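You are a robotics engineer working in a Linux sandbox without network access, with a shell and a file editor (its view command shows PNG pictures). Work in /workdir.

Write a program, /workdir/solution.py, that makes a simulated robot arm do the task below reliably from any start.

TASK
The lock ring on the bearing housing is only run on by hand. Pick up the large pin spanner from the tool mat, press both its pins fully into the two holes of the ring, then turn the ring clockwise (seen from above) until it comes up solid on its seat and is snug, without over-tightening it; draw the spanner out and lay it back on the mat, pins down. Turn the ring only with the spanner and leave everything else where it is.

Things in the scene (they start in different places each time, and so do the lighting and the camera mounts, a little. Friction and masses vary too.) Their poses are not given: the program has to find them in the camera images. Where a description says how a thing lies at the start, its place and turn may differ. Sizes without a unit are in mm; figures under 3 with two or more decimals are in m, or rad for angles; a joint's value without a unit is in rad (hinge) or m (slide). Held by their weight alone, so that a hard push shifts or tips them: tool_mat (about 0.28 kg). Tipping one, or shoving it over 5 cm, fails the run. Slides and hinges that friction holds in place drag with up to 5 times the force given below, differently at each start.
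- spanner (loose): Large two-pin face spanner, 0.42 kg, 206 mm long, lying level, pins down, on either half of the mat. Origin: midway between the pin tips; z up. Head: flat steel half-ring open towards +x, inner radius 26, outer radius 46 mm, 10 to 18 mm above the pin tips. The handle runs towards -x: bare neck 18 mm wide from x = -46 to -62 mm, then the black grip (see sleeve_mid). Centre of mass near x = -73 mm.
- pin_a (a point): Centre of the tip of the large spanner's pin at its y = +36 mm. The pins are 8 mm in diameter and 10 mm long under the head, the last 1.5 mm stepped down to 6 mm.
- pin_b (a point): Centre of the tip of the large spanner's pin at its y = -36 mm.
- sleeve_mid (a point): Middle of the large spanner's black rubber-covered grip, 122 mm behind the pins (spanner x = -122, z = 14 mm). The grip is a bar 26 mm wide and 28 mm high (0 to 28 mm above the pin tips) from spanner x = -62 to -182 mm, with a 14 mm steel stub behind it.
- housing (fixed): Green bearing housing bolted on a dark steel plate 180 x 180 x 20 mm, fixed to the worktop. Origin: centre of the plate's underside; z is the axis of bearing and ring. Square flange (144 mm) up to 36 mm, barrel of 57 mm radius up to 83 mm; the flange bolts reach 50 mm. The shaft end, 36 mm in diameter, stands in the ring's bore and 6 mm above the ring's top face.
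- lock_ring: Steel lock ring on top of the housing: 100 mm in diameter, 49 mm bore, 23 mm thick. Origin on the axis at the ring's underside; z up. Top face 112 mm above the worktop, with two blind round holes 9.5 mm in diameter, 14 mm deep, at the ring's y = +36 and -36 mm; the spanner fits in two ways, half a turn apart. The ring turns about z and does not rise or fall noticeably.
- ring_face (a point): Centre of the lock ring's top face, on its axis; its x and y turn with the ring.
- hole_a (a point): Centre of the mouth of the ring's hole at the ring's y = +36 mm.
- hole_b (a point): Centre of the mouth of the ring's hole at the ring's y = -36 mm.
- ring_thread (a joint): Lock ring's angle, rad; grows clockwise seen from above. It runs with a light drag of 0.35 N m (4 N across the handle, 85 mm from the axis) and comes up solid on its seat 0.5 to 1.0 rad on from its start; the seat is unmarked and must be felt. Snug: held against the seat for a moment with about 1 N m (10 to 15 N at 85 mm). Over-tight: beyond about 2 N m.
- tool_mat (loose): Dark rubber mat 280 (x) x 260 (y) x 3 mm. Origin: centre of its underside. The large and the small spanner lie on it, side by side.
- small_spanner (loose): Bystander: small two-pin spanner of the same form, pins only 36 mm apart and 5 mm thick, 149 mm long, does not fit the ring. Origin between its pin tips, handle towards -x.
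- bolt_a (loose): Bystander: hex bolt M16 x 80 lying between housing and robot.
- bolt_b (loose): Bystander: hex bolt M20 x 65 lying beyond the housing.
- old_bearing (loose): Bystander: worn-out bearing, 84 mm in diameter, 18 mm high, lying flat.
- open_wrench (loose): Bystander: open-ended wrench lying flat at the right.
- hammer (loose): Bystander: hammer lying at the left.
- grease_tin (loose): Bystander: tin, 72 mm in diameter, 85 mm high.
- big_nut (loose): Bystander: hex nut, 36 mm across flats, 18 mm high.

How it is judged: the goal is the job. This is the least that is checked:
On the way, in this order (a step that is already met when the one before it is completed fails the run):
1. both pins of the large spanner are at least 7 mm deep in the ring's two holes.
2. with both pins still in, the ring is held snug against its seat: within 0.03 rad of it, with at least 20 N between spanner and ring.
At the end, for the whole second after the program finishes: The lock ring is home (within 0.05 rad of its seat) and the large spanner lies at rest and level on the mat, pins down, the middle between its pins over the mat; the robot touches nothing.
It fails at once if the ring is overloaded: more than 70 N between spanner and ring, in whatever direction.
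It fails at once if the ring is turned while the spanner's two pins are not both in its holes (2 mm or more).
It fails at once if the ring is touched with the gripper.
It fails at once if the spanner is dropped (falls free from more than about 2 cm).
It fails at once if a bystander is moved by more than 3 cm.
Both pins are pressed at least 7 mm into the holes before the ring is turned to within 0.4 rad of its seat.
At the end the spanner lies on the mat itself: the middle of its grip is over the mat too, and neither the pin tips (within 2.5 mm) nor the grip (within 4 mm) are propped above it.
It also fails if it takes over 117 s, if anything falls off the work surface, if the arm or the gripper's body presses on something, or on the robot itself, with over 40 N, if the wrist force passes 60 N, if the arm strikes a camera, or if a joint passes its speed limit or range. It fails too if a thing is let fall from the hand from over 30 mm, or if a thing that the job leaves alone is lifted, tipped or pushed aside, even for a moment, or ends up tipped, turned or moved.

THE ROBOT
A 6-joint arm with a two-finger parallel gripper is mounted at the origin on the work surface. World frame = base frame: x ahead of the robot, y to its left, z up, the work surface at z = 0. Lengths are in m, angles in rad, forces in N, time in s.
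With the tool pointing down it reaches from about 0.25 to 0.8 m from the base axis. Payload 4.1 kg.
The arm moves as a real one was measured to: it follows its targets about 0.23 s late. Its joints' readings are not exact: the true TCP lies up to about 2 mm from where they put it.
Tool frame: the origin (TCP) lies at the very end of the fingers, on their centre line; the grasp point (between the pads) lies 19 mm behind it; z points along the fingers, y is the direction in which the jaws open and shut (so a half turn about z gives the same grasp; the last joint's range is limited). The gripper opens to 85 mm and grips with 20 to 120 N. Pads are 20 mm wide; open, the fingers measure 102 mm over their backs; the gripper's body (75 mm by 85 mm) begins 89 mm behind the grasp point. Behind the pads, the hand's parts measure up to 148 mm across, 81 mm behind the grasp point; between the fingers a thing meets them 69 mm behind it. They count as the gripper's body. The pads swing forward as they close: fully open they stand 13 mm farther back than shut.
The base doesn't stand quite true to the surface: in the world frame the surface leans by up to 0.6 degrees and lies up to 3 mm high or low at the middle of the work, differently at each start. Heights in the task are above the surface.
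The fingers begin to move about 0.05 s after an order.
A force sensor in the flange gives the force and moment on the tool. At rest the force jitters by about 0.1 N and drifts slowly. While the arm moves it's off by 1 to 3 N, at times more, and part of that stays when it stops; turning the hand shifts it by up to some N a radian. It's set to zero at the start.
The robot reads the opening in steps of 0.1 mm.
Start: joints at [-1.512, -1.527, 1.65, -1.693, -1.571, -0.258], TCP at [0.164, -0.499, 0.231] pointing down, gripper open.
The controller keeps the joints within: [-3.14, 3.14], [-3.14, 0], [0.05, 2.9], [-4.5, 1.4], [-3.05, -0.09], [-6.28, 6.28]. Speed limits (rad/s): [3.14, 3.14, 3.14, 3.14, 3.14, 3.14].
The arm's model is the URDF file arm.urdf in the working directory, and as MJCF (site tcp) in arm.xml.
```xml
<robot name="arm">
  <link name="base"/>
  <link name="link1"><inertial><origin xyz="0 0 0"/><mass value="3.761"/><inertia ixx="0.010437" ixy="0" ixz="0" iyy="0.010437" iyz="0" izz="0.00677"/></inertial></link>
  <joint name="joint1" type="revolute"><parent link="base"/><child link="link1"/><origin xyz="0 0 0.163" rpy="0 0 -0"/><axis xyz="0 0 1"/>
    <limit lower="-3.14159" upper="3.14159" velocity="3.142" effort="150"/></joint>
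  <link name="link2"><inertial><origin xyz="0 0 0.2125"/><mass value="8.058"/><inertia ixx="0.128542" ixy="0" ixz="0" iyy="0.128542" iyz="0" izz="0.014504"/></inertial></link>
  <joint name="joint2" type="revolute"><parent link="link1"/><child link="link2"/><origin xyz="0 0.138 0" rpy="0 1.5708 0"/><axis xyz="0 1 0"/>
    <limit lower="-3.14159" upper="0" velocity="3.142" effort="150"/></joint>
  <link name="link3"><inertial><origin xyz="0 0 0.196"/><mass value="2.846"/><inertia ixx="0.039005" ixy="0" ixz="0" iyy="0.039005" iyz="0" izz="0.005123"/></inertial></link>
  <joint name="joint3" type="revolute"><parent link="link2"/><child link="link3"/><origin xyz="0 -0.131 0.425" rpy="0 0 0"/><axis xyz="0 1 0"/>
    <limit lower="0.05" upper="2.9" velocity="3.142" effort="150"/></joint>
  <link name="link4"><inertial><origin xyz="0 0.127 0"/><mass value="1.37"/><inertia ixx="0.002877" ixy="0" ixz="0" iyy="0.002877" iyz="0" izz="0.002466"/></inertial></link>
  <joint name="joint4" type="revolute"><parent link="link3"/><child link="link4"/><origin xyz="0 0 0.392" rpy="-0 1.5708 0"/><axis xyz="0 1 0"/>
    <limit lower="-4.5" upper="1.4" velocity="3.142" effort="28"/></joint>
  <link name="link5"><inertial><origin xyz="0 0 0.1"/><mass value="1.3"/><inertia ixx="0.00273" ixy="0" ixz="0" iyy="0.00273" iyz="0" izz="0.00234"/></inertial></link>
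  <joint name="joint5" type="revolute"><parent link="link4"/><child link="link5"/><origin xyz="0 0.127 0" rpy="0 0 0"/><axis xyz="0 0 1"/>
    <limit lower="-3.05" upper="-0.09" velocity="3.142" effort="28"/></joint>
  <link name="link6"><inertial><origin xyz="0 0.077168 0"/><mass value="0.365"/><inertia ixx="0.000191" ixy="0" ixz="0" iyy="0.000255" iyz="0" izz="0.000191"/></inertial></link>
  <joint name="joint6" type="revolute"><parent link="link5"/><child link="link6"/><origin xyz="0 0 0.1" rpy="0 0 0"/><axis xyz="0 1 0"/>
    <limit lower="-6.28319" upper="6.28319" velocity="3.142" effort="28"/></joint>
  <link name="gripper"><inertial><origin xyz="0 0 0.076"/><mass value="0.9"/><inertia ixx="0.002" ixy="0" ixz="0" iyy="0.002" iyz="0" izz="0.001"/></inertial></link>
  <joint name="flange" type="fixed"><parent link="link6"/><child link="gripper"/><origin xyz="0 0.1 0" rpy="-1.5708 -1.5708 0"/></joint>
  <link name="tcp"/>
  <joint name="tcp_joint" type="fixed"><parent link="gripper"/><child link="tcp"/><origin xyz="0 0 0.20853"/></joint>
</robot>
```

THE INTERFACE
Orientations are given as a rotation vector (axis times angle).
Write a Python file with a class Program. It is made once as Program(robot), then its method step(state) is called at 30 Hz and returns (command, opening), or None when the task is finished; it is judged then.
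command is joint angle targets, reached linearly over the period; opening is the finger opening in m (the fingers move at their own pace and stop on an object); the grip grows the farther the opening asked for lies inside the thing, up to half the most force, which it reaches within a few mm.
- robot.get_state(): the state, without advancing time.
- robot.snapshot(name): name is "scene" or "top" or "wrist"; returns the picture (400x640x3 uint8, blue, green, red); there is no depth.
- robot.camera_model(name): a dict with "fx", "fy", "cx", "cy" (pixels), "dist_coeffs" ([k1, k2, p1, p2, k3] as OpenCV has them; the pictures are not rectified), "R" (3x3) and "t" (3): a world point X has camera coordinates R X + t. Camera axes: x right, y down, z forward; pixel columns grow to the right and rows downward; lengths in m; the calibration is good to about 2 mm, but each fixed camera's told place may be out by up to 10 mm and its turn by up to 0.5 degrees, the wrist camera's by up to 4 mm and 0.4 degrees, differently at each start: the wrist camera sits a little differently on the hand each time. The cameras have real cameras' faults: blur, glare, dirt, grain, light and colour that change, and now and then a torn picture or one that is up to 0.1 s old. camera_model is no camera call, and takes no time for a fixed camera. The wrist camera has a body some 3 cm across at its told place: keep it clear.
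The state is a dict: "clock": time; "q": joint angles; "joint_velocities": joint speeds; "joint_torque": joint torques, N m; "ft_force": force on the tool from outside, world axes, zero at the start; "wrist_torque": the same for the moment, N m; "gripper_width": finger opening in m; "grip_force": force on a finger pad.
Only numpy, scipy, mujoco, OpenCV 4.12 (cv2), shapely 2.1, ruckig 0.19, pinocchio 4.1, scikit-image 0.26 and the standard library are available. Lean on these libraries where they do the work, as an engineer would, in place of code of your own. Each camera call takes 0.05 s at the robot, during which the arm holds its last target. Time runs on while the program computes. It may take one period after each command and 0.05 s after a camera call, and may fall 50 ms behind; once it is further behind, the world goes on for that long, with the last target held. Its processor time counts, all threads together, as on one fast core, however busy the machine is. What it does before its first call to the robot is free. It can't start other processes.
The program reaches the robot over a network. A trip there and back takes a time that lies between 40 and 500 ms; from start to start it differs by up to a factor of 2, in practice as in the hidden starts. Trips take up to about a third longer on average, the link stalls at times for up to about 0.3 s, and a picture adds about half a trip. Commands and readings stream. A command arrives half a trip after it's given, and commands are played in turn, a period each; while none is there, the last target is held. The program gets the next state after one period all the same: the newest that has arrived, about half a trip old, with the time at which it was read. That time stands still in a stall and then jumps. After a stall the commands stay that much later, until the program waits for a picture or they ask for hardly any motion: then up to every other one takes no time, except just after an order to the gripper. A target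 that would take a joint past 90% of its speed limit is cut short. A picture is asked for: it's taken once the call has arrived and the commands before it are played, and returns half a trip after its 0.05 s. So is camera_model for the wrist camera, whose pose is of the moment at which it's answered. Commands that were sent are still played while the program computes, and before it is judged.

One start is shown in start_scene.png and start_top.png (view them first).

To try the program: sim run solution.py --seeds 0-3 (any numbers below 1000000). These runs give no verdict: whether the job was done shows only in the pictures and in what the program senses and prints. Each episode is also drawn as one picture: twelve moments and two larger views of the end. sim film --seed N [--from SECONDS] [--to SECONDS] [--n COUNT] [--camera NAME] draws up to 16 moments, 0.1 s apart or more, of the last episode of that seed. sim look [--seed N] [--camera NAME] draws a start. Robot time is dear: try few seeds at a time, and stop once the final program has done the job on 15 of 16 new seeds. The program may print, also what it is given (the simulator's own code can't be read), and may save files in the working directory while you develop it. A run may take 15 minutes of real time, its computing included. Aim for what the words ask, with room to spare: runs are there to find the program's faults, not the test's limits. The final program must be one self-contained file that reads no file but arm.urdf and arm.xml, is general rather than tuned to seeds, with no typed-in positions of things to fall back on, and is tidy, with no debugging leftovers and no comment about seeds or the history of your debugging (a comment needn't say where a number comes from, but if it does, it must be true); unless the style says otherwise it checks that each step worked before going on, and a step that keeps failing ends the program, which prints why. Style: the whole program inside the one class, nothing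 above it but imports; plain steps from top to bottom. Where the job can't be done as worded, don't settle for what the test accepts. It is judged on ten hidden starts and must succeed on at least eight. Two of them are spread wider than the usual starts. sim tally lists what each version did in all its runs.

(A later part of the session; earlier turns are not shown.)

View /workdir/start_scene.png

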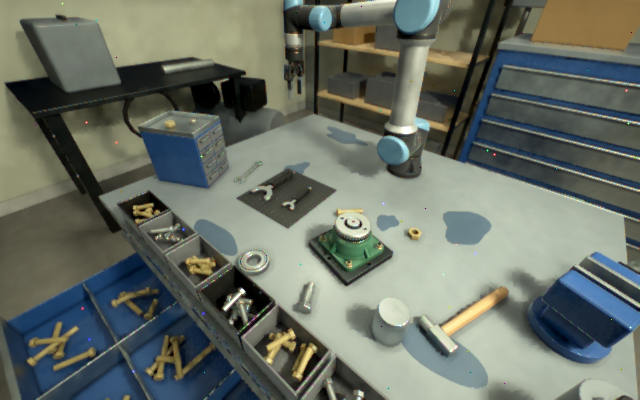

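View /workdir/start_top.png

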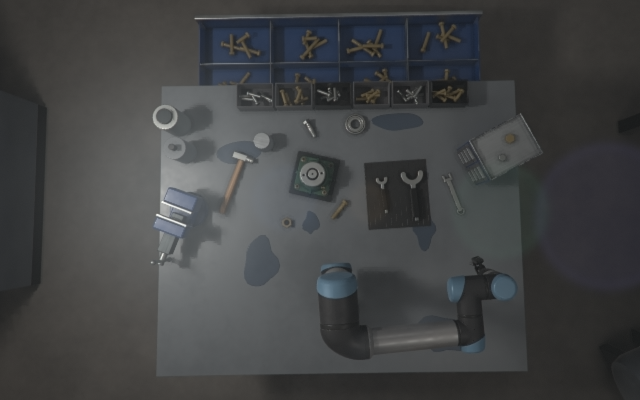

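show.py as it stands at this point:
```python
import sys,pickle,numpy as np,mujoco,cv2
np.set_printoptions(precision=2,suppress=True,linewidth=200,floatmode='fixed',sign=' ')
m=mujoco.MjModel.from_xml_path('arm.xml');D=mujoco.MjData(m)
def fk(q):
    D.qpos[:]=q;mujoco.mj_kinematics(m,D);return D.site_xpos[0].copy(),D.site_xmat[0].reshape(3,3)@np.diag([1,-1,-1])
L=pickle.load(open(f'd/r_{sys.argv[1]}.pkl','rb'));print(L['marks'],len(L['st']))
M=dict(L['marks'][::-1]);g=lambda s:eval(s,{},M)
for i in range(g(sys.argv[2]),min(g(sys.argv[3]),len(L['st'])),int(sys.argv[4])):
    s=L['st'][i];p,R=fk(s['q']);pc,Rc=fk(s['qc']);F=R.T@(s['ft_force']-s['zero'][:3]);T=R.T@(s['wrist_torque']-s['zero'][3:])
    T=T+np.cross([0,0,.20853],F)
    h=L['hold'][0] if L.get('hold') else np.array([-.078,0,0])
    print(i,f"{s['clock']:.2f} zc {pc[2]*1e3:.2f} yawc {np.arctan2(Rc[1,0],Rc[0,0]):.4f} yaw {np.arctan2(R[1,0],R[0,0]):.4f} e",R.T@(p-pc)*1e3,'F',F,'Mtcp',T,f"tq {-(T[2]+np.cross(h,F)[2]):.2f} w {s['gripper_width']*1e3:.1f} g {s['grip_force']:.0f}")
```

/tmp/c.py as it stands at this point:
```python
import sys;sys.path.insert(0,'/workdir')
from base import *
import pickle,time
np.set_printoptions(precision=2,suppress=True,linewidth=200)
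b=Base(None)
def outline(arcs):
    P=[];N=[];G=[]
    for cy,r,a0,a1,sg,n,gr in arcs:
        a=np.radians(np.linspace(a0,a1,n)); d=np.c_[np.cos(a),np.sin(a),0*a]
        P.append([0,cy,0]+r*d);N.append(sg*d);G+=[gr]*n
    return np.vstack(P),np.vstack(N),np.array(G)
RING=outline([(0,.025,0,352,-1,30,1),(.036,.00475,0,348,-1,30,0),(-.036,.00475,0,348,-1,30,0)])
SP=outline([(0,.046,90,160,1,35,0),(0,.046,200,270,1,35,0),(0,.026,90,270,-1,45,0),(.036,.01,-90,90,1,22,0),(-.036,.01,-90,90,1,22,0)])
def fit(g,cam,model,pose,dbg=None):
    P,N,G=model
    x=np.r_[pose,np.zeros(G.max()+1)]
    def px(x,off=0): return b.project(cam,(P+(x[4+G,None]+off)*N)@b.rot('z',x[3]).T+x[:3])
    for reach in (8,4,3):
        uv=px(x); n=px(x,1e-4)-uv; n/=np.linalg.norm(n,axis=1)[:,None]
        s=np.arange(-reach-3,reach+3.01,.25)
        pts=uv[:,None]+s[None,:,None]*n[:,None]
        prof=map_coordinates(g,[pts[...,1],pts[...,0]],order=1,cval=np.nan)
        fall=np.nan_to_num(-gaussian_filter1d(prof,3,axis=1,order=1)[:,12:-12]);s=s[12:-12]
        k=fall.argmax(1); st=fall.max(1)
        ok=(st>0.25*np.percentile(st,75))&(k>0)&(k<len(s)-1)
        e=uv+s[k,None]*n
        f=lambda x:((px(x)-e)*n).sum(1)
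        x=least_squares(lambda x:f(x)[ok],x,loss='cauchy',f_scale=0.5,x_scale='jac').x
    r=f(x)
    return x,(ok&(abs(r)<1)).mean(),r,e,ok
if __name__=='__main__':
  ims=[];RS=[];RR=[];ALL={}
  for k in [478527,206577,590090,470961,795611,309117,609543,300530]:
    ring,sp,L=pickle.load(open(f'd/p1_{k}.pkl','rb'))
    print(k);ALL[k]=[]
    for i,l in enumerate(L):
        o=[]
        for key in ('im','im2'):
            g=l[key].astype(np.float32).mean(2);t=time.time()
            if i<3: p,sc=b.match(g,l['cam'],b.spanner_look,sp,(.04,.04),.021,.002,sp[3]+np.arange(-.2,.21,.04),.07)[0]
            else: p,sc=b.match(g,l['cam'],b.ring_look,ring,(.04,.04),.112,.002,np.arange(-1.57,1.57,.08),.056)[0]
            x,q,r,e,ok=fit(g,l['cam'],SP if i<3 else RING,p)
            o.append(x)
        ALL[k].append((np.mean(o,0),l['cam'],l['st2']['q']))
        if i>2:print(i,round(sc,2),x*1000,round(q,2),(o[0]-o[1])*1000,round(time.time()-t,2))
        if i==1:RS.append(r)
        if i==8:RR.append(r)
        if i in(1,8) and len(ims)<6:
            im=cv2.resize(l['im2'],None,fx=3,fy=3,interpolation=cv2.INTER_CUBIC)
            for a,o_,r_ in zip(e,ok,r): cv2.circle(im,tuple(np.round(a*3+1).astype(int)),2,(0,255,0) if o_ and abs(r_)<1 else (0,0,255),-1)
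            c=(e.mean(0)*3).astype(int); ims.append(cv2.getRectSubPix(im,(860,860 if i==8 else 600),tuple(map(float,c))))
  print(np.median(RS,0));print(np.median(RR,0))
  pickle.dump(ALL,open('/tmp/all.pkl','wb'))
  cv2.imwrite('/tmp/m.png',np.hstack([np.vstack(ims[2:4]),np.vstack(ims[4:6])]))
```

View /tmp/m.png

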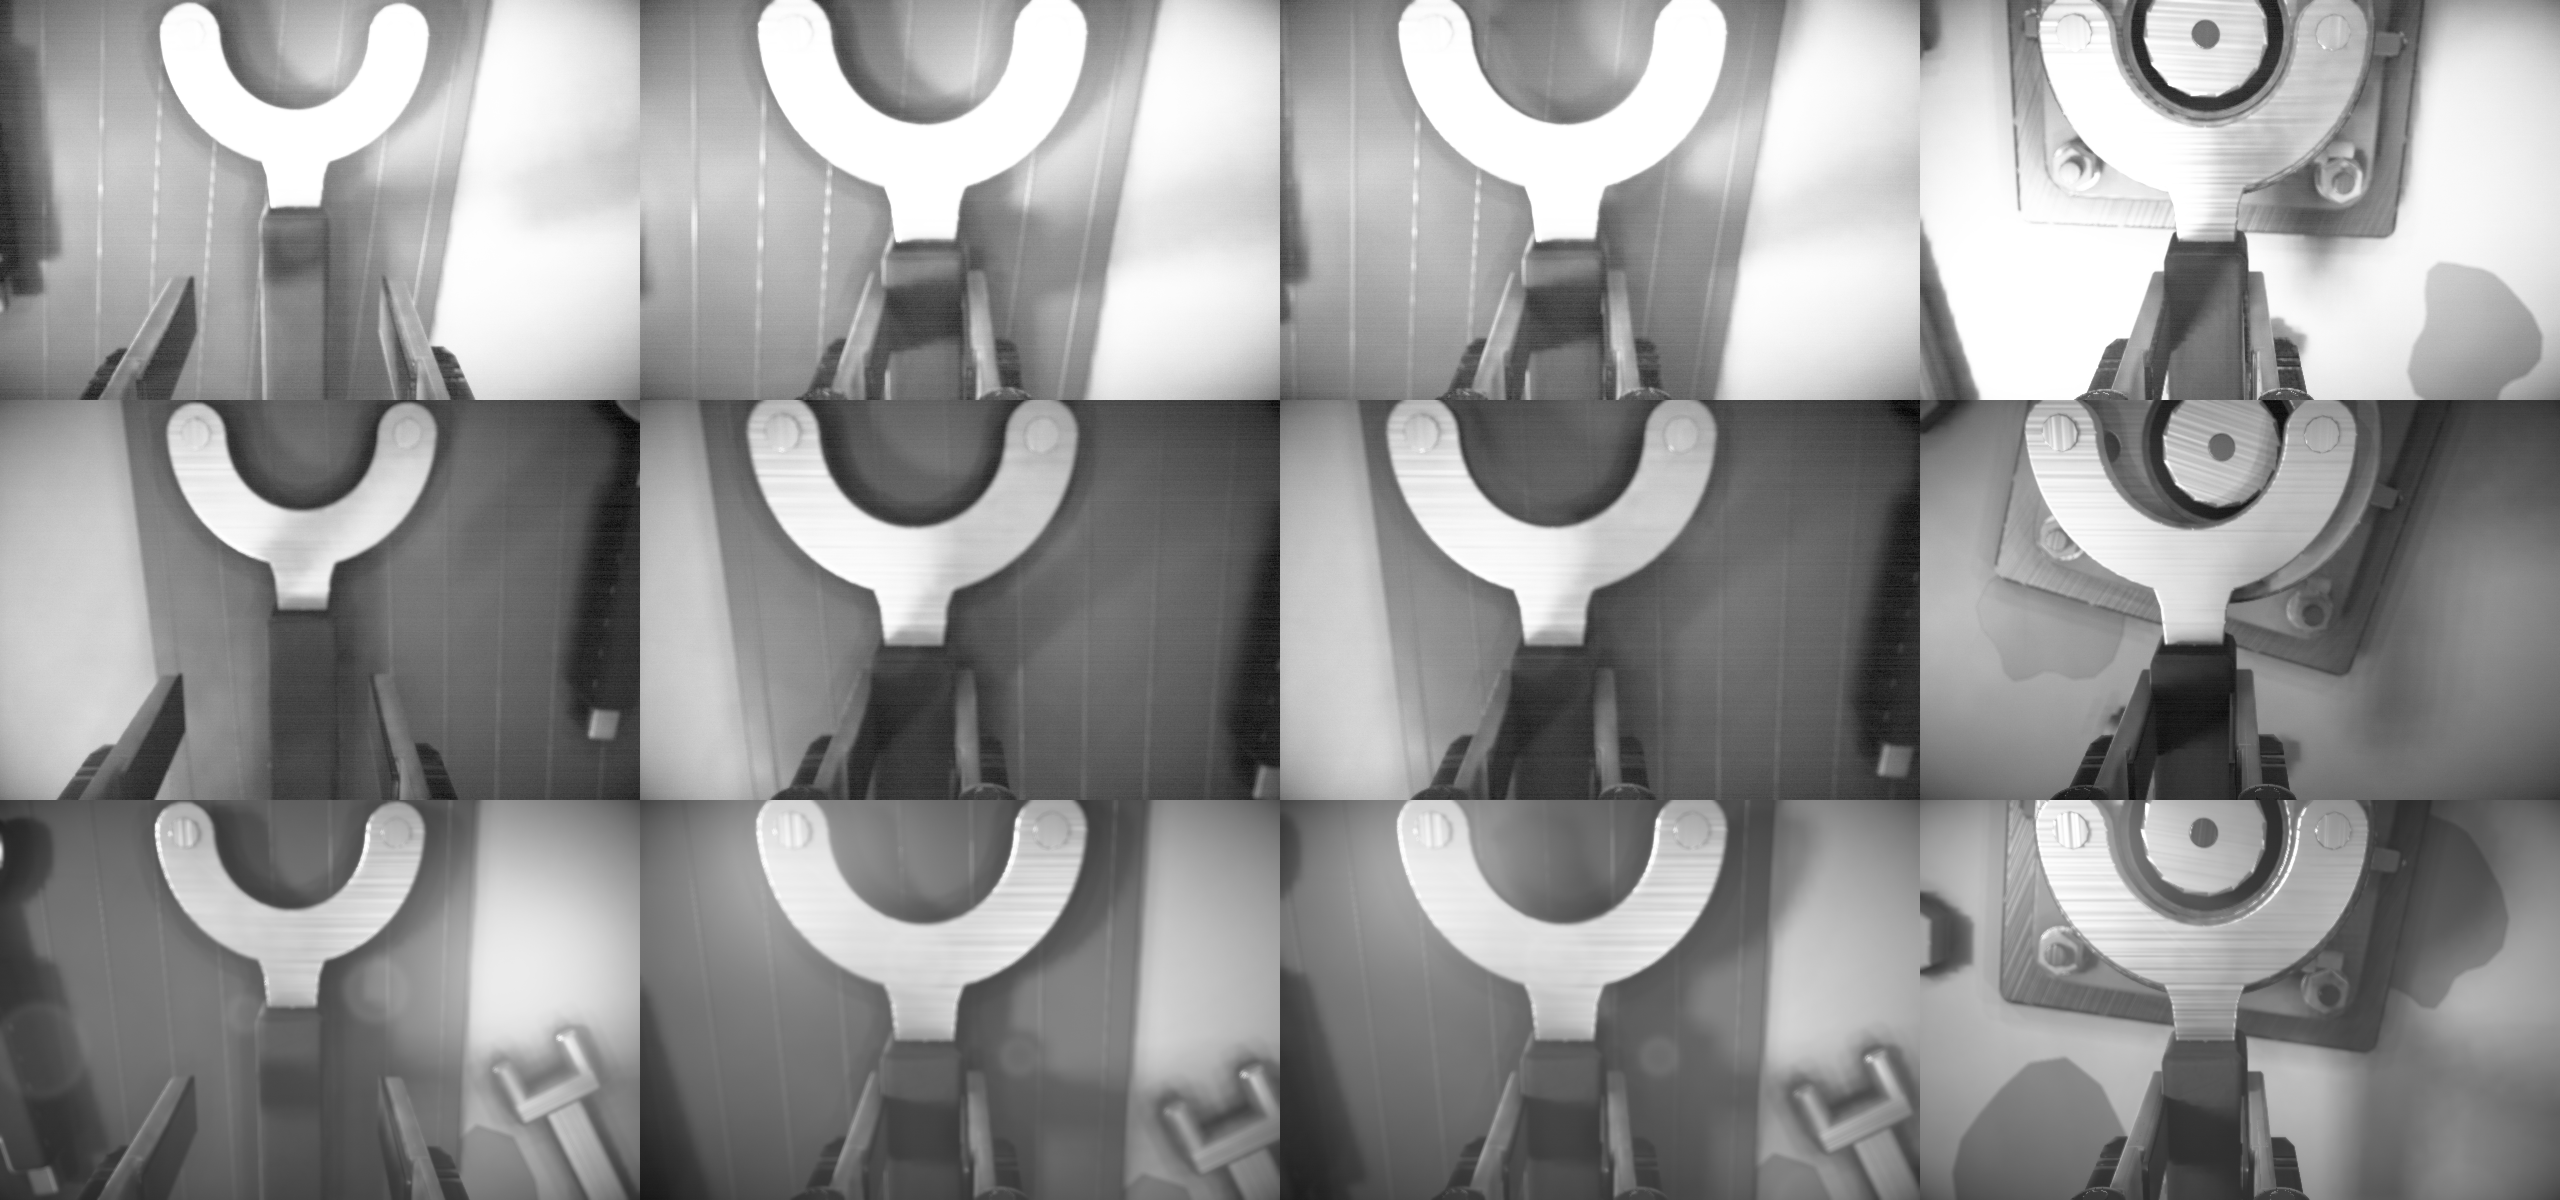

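```bash
cd /workdir; sed -i 's/{-(T\[2\]/{(T[2]/' show.py; python show.py 590090 turn-90 9999 15; python - <<'E'
import pickle,numpy as np,mujoco
np.set_printoptions(precision=2,suppress=True,linewidth=200,floatmode='fixed',sign=' ')
m=mujoco.MjModel.from_xml_path('arm.xml');D=mujoco.MjData(m)
def fk(q):
    D.qpos[:]=q;mujoco.mj_kinematics(m,D);return D.site_xpos[0].copy(),D.site_xmat[0].reshape(3,3)@np.diag([1,-1,-1])
for k in [478527,206577,590090,470961,795611]:
    print(k)
    for l in pickle.load(open(f'd/p1_{k}.pkl','rb'))[2]:
        s=l['st2'];p,R=fk(s['q']);print(p,round(np.arctan2(R[1,0],R[0,0]),2),s['q'][[0,5]],s['ft_force'],R.T@s['ft_force'],R.T@s['wrist_torque'])
E
```

```text
[('close', 518), ('lift', 576), ('insert', 779), ('turn', 1085)] 1710
995 38.88 zc 109.31 yawc -0.1503 yaw -0.1503 e [-0.26 -0.09  1.16] F [ 0.27  0.07  0.64] Mtcp [-0.03  0.06  0.00] tq -0.00 w 22.3 g 59
1010 39.38 zc 108.31 yawc -0.1503 yaw -0.1504 e [-0.24 -0.11  1.16] F [-0.01 -0.29  0.94] Mtcp [ 0.07 -0.01  0.00] tq 0.03 w 22.3 g 59
1025 39.82 zc 107.31 yawc -0.1503 yaw -0.1503 e [-0.06 -0.01  1.49] F [-0.57 -0.16  3.00] Mtcp [ 0.08 -0.20 -0.00] tq 0.01 w 22.3 g 59
1040 40.37 zc 107.17 yawc -0.1503 yaw -0.1502 e [ 0.06  0.08  0.96] F [-6.37 -2.76 14.75] Mtcp [-0.10  0.07  0.02] tq 0.22 w 22.3 g 61
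1055 41.35 zc 108.48 yawc -0.1503 yaw -0.1500 e [ 0.03  0.11 -0.71] F [-10.29  -4.10  21.53] Mtcp [-0.31  0.20  0.02] tq 0.33 w 22.3 g 61
1070 41.80 zc 109.17 yawc -0.1503 yaw -0.1502 e [ 0.03  0.05 -1.08] F [-5.78 -2.43 12.33] Mtcp [-0.11 -0.04  0.01] tq 0.19 w 22.3 g 60
1085 42.31 zc 109.17 yawc -0.1537 yaw -0.1503 e [-0.08 -0.28 -0.15] F [-0.18  0.28  1.77] Mtcp [ 0.04 -0.24 -0.00] tq -0.02 w 22.3 g 59
1100 42.77 zc 109.17 yawc -0.2037 yaw -0.1512 e [-0.16 -4.13 -0.15] F [-0.71  0.08  1.54] Mtcp [ 0.07 -0.23  0.01] tq 0.01 w 22.3 g 59
1115 43.36 zc 109.17 yawc -0.2537 yaw -0.1977 e [-0.51 -4.74 -0.35] F [-3.61 -5.26  3.23] Mtcp [-0.17  0.18  0.60] tq 1.01 w 22.3 g 60
1130 43.80 zc 109.17 yawc -0.3037 yaw -0.2415 e [-0.53 -5.10 -0.33] F [-3.28 -3.59  3.42] Mtcp [-0.14  0.21  0.71] tq 0.99 w 22.3 g 60
1145 44.34 zc 109.17 yawc -0.3537 yaw -0.2856 e [-0.57 -5.41 -0.29] F [-3.27 -2.74  2.96] Mtcp [ 0.07  0.20  0.82] tq 1.03 w 22.3 g 60
1160 44.83 zc 109.17 yawc -0.4037 yaw -0.3313 e [-0.59 -5.61 -0.23] F [-3.98 -1.38  2.76] Mtcp [ 0.18  0.10  0.92] tq 1.02 w 22.3 g 60
1175 45.33 zc 109.17 yawc -0.4537 yaw -0.3810 e [-0.65 -5.50 -0.20] F [-4.38 -0.32  2.94] Mtcp [ 0.35  0.13  1.05] tq 1.07 w 22.3 g 60
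1190 45.85 zc 109.17 yawc -0.5037 yaw -0.4324 e [-0.69 -5.24 -0.14] F [-4.58  0.97  2.91] Mtcp [ 0.50  0.24  1.16] tq 1.08 w 22.3 g 61
1205 46.35 zc 109.17 yawc -0.5537 yaw -0.4823 e [-0.79 -5.13 -0.13] F [-4.59  2.34  2.70] Mtcp [ 0.57  0.44  1.26] tq 1.07 w 22.3 g 61
1220 46.86 zc 109.17 yawc -0.6012 yaw -0.5329 e [-0.86 -4.76 -0.06] F [-5.40  3.19  3.11] Mtcp [ 0.73  0.54  1.37] tq 1.11 w 22.3 g 61
1235 47.33 zc 109.17 yawc -0.6137 yaw -0.5794 e [-0.87 -2.00 -0.03] F [-5.90  4.22  3.08] Mtcp [ 0.83  0.71  1.46] tq 1.12 w 22.3 g 61
1250 47.84 zc 109.17 yawc -0.6262 yaw -0.6061 e [-0.91 -0.83 -0.00] F [-6.78  4.82  3.03] Mtcp [ 0.88  0.66  1.50] tq 1.12 w 22.3 g 62
1265 48.33 zc 109.17 yawc -0.6387 yaw -0.6187 e [-0.93 -0.81 -0.01] F [-6.48  5.45  2.67] Mtcp [ 0.83  0.80  1.53] tq 1.10 w 22.3 g 62
1280 48.82 zc 109.17 yawc -0.6512 yaw -0.6307 e [-0.97 -0.81  0.01] F [-7.14  5.64  2.75] Mtcp [ 0.86  0.75  1.54] tq 1.10 w 22.3 g 62
1295 49.33 zc 109.17 yawc -0.6637 yaw -0.6436 e [-1.00 -0.76  0.01] F [-7.59  6.06  2.66] Mtcp [ 0.87  0.75  1.57] tq 1.09 w 22.3 g 62
1310 49.84 zc 109.17 yawc -0.6762 yaw -0.6562 e [-1.04 -0.71  0.04] F [-8.00  6.33  3.06] Mtcp [ 0.89  0.76  1.59] tq 1.09 w 22.3 g 62
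1325 50.35 zc 109.17 yawc -0.6887 yaw -0.6688 e [-1.07 -0.66  0.06] F [-7.99  6.36  3.55] Mtcp [ 0.95  0.86  1.62] tq 1.12 w 22.3 g 62
1340 50.83 zc 109.17 yawc -0.7012 yaw -0.6809 e [-1.10 -0.67  0.09] F [-8.37  6.76  2.77] Mtcp [ 0.94  0.87  1.64] tq 1.10 w 22.3 g 62
1355 51.34 zc 109.17 yawc -0.7137 yaw -0.6936 e [-1.15 -0.64  0.09] F [-8.71  7.07  2.79] Mtcp [ 0.96  0.91  1.66] tq 1.10 w 22.3 g 62
1370 51.81 zc 109.17 yawc -0.7262 yaw -0.7051 e [-1.17 -0.67  0.10] F [-9.10  7.29  2.71] Mtcp [ 0.98  0.92  1.69] tq 1.11 w 22.3 g 62
1385 52.34 zc 109.17 yawc -0.7387 yaw -0.7184 e [-1.23 -0.59  0.10] F [-9.26  7.18  3.22] Mtcp [ 1.07  0.99  1.70] tq 1.13 w 22.3 g 62
1400 52.77 zc 109.17 yawc -0.7512 yaw -0.7292 e [-1.25 -0.71  0.10] F [-9.86  7.10  3.02] Mtcp [ 1.16  0.96  1.73] tq 1.16 w 22.3 g 62
1415 53.35 zc 109.17 yawc -0.7637 yaw -0.7436 e [-1.29 -0.53  0.14] F [-10.23   7.61   2.98] Mtcp [ 1.13  1.00  1.74] tq 1.14 w 22.3 g 63
1430 53.85 zc 109.17 yawc -0.7762 yaw -0.7560 e [-1.33 -0.50  0.16] F [-10.50   8.10   2.95] Mtcp [ 1.10  1.06  1.77] tq 1.12 w 22.3 g 63
1445 54.35 zc 109.17 yawc -0.7887 yaw -0.7685 e [-1.38 -0.50  0.17] F [-10.56   7.73   3.16] Mtcp [ 1.25  1.16  1.79] tq 1.18 w 22.3 g 63
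1460 54.84 zc 109.17 yawc -0.8012 yaw -0.7807 e [-1.40 -0.49  0.18] F [-11.05   7.90   3.37] Mtcp [ 1.28  1.16  1.81] tq 1.19 w 22.3 g 63
1475 55.30 zc 109.17 yawc -0.8137 yaw -0.7921 e [-1.45 -0.55  0.20] F [-12.11   8.40   3.40] Mtcp [ 1.23  1.05  1.82] tq 1.15 w 22.3 g 63
1490 55.83 zc 109.17 yawc -0.8262 yaw -0.8052 e [-1.50 -0.47  0.23] F [-11.78   8.94   3.88] Mtcp [ 1.13  1.26  1.84] tq 1.13 w 22.3 g 63
1505 56.36 zc 109.17 yawc -0.8387 yaw -0.8185 e [-1.54 -0.40  0.24] F [-11.99   8.86   3.03] Mtcp [ 1.22  1.34  1.85] tq 1.15 w 22.3 g 63
1520 56.86 zc 109.17 yawc -0.8512 yaw -0.8310 e [-1.59 -0.38  0.26] F [-12.31   9.16   2.81] Mtcp [ 1.22  1.41  1.88] tq 1.15 w 22.3 g 63
1535 57.29 zc 109.17 yawc -0.8637 yaw -0.8417 e [-1.64 -0.50  0.25] F [-12.51   9.13   3.32] Mtcp [ 1.28  1.46  1.89] tq 1.17 w 22.3 g 63
1550 57.83 zc 109.17 yawc -0.8762 yaw -0.8553 e [-1.67 -0.37  0.31] F [-13.32   9.36   3.40] Mtcp [ 1.29  1.42  1.90] tq 1.16 w 22.3 g 63
1565 58.34 zc 109.17 yawc -0.8887 yaw -0.8679 e [-1.73 -0.35  0.31] F [-13.41   9.22   3.42] Mtcp [ 1.37  1.54  1.93] tq 1.20 w 22.3 g 63
1580 58.82 zc 109.17 yawc -0.9012 yaw -0.8798 e [-1.75 -0.41  0.31] F [-14.22   9.48   3.37] Mtcp [ 1.31  1.46  1.92] tq 1.17 w 22.3 g 64
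1595 59.27 zc 109.17 yawc -0.9137 yaw -0.8910 e [-1.79 -0.49  0.34] F [-14.76   9.96   3.52] Mtcp [ 1.26  1.47  1.94] tq 1.14 w 22.3 g 64
1610 59.79 zc 109.17 yawc -0.9262 yaw -0.9041 e [-1.84 -0.44  0.34] F [-14.64   9.95   3.37] Mtcp [ 1.31  1.63  1.96] tq 1.17 w 22.3 g 64
1625 60.35 zc 109.17 yawc -0.9387 yaw -0.9179 e [-1.91 -0.38  0.32] F [-15.38   8.08   3.71] Mtcp [ 1.39  1.61  2.05] tq 1.40 w 22.3 g 64
1640 60.81 zc 109.17 yawc -0.9512 yaw -0.9290 e [-1.99 -1.00  0.08] F [-15.26   3.32   4.19] Mtcp [ 0.89  1.63  2.39] tq 2.11 w 22.3 g 66
1655 61.33 zc 109.17 yawc -0.9637 yaw -0.9437 e [-1.32 -1.68 -0.08] F [-10.38  -6.05   9.02] Mtcp [ 0.05  1.08  1.01] tq 1.46 w 22.3 g 67
1670 61.83 zc 109.17 yawc -0.9762 yaw -0.9560 e [-1.34 -2.20 -0.18] F [-10.85 -14.27  13.57] Mtcp [-0.44  0.98  1.39] tq 2.49 w 22.3 g 70
1685 62.36 zc 109.17 yawc -0.9887 yaw -0.9688 e [-1.32 -2.71 -0.27] F [-10.22 -21.38  18.18] Mtcp [-1.23  0.97  1.71] tq 3.36 w 22.3 g 73
1700 62.83 zc 109.17 yawc -1.0012 yaw -0.9801 e [-1.33 -3.27 -0.34] F [ -9.51 -28.84  22.21] Mtcp [-1.69  1.03  2.07] tq 4.30 w 22.3 g 77
478527
[ 0.48 -0.31  0.24] 0.1 [-0.81 -0.91] [-10.01  -4.76  -0.51] [-10.44  -3.73  -0.51] [-0.14  0.34  0.09]
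[ 0.47 -0.31  0.06] 0.1 [-0.82 -0.92] [-9.14 -4.46 -0.13] [-9.54 -3.53 -0.13] [-0.13  0.32  0.08]
[ 0.47 -0.31  0.22] 0.1 [-0.82 -0.92] [-9.14 -5.06 -0.47] [-9.60 -4.12 -0.47] [-0.15  0.33  0.09]
[ 0.56  0.22  0.23] -0.0 [ 0.14  0.14] [-8.97 -4.48 -0.12] [-8.97 -4.48 -0.12] [-0.15  0.29  0.08]
[ 0.55  0.19  0.18] 0.0 [-0.12 -0.13] [-8.91 -3.75  1.72] [-8.91 -2.78  3.04] [-0.72  0.28  0.09]
[ 0.55  0.24  0.17] 0.0 [ 0.38  0.41] [-8.65 -5.30 -1.52] [-8.65 -4.29 -3.47] [ 0.49  0.29  0.06]
[ 0.54  0.20  0.16] 1.0 [ 0.12 -0.88] [ -8.83 -11.28  -0.39] [-14.26   1.33  -0.39] [ 0.02  0.48  0.14]
[ 0.56  0.22  0.16] -1.0 [ 0.16  1.16] [-2.41 -0.04  0.18] [-1.27 -2.05  0.18] [-0.05  0.03  0.01]
[ 0.54  0.22  0.15] 0.0 [ 0.15  0.15] [-9.02 -3.86  0.10] [-9.02 -3.85  0.10] [-0.13  0.28  0.08]
206577
[ 0.60 -0.19  0.24] 0.0 [-0.52 -0.52] [ 1.28  6.58 -0.26] [ 1.28  6.58 -0.26] [ 0.03 -0.02  0.11]
[ 0.59 -0.19  0.06] 0.0 [-0.52 -0.52] [ 2.34  6.47  0.16] [ 2.34  6.47  0.16] [ 0.02 -0.03  0.11]
[ 0.60 -0.19  0.22] 0.0 [-0.52 -0.52] [ 2.06  6.32  0.31] [ 2.06  6.32  0.31] [ 0.03 -0.02  0.11]
[ 0.47  0.12  0.23] -0.0 [-0.03 -0.03] [ 1.89  6.10  0.54] [ 1.89  6.10  0.54] [ 0.03 -0.04  0.10]
[ 0.46  0.09  0.18] -0.0 [-0.36 -0.39] [ 1.81  4.85  0.21] [ 1.81  4.55 -1.69] [-0.62  0.00  0.09]
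[ 0.46  0.15  0.17] 0.0 [ 0.28  0.30] [ 2.04  7.78 -0.72] [ 2.04  7.44  2.36] [ 0.68 -0.07  0.12]
[ 0.45  0.11  0.16] 1.0 [-0.06 -1.06] [-1.80  9.91 -0.05] [ 7.37  6.87 -0.05] [ 0.02 -0.04  0.15]
[ 0.46  0.13  0.16] -1.0 [-0.01  0.99] [ 0.88  1.11 -0.11] [-0.46  1.34 -0.11] [ 0.01 -0.00  0.02]
[ 0.45  0.12  0.15] 0.0 [-0.03 -0.03] [ 2.65  6.49  0.02] [ 2.65  6.49  0.02] [ 0.03 -0.03  0.11]
590090
[ 0.52 -0.27  0.24] -0.1 [-0.71 -0.61] [-0.32  1.55  0.39] [-0.48  1.51  0.39] [-0.02 -0.00 -0.01]
[ 0.51 -0.27  0.06] -0.1 [-0.72 -0.62] [-0.20  1.85  0.20] [-0.39  1.82  0.20] [-0.03 -0.00 -0.01]
[ 0.51 -0.27  0.22] -0.1 [-0.72 -0.62] [-0.44  1.80 -0.08] [-0.62  1.75 -0.08] [-0.01 -0.01 -0.01]
[ 0.43  0.23  0.23] -0.0 [ 0.21  0.21] [ 0.07  1.62 -0.40] [ 0.07  1.62 -0.40] [-0.01 -0.01 -0.00]
[ 0.41  0.20  0.18] 0.0 [-0.13 -0.14] [-0.38  1.70  0.38] [-0.38  1.72 -0.31] [-0.67 -0.01 -0.00]
[ 0.41  0.26  0.17] -0.0 [ 0.50  0.53] [-0.22  2.22 -0.91] [-0.22  2.40  0.03] [ 0.64 -0.02 -0.01]
[ 0.41  0.21  0.16] 1.0 [ 0.19 -0.81] [-2.41  3.00  0.28] [ 1.22  3.65  0.28] [-0.06  0.01  0.02]
[ 0.42  0.24  0.16] -1.0 [ 0.23  1.23] [-0.26 -0.01 -0.21] [-0.13 -0.22 -0.21] [ 0.01 -0.01  0.00]
[ 0.40  0.23  0.15] 0.0 [ 0.22  0.22] [-0.29  2.01  0.07] [-0.29  2.01  0.07] [-0.01 -0.02 -0.01]
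470961
[ 0.48 -0.24  0.24] 0.1 [-0.71 -0.81] [-2.73 -0.13 -0.75] [-2.73  0.14 -0.75] [-0.00  0.03 -0.01]
[ 0.47 -0.24  0.06] 0.1 [-0.72 -0.82] [-2.24  0.27  0.14] [-2.20  0.49  0.14] [-0.00  0.02  0.00]
[ 0.48 -0.24  0.22] 0.1 [-0.72 -0.82] [-2.56 -0.09 -0.74] [-2.56  0.17 -0.74] [-0.00  0.02 -0.01]
[ 0.49  0.16  0.23] 0.0 [ 0.05  0.05] [-2.11  0.04 -0.95] [-2.11  0.04 -0.95] [-0.00  0.02 -0.01]
[ 0.48  0.13  0.18] -0.0 [-0.27 -0.29] [-1.50  0.01  0.25] [-1.50  0.11  0.23] [-0.66  0.00 -0.01]
[ 0.48  0.18  0.17] 0.0 [ 0.33  0.35] [-1.66 -0.43 -1.13] [-1.66  0.05 -1.21] [ 0.66  0.01 -0.00]
[ 0.47  0.14  0.16] 1.0 [ 0.02 -0.98] [-2.58 -1.29  0.04] [-2.48  1.48  0.04] [-0.00  0.02  0.01]
[ 0.48  0.16  0.16] -1.0 [ 0.06  1.06] [-0.36 -0.29 -0.51] [ 0.05 -0.46 -0.51] [ 0.01 -0.00 -0.00]
[ 0.47  0.16  0.15] 0.0 [ 0.05  0.05] [-1.65  0.28 -0.23] [-1.65  0.28 -0.23] [ 0.00  0.00 -0.00]
795611
[ 0.58 -0.12  0.24] -0.2 [-0.43 -0.23] [ 6.36 -0.25  0.19] [ 6.29  1.02  0.19] [ 0.01 -0.02 -0.08]
[ 0.57 -0.12  0.06] -0.2 [-0.43 -0.23] [ 6.45 -0.05  0.12] [ 6.33  1.23  0.12] [-0.00 -0.01 -0.08]
[ 0.58 -0.12  0.22] -0.2 [-0.43 -0.23] [ 6.18  0.39 -0.36] [ 5.98  1.61 -0.36] [-0.00 -0.02 -0.08]
[ 0.57  0.10  0.23] -0.0 [-0.06 -0.06] [ 7.65  0.37  0.22] [ 7.65  0.37  0.22] [-0.00 -0.02 -0.09]
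[ 0.56  0.07  0.18] 0.0 [-0.33 -0.35] [ 7.55  0.17 -2.38] [ 7.55 -0.77 -2.26] [-0.68 -0.04 -0.06]
[ 0.56  0.13  0.17] -0.0 [ 0.20  0.21] [ 7.27  1.62  1.48] [ 7.27  0.91  2.00] [ 0.68  0.01 -0.09]
[ 0.55  0.09  0.16] 1.0 [-0.09 -1.09] [ 9.68  6.22  0.00] [10.47 -4.79  0.00] [-0.02 -0.01 -0.03]
[ 0.56  0.11  0.16] -1.0 [-0.05  0.95] [ 1.67 -0.73 -0.02] [ 1.51  1.01 -0.02] [ 0.01 -0.01 -0.02]
[ 0.55  0.10  0.15] 0.0 [-0.06 -0.06] [ 7.41  0.59  0.04] [ 7.41  0.59  0.04] [ 0.00 -0.02 -0.08]
```

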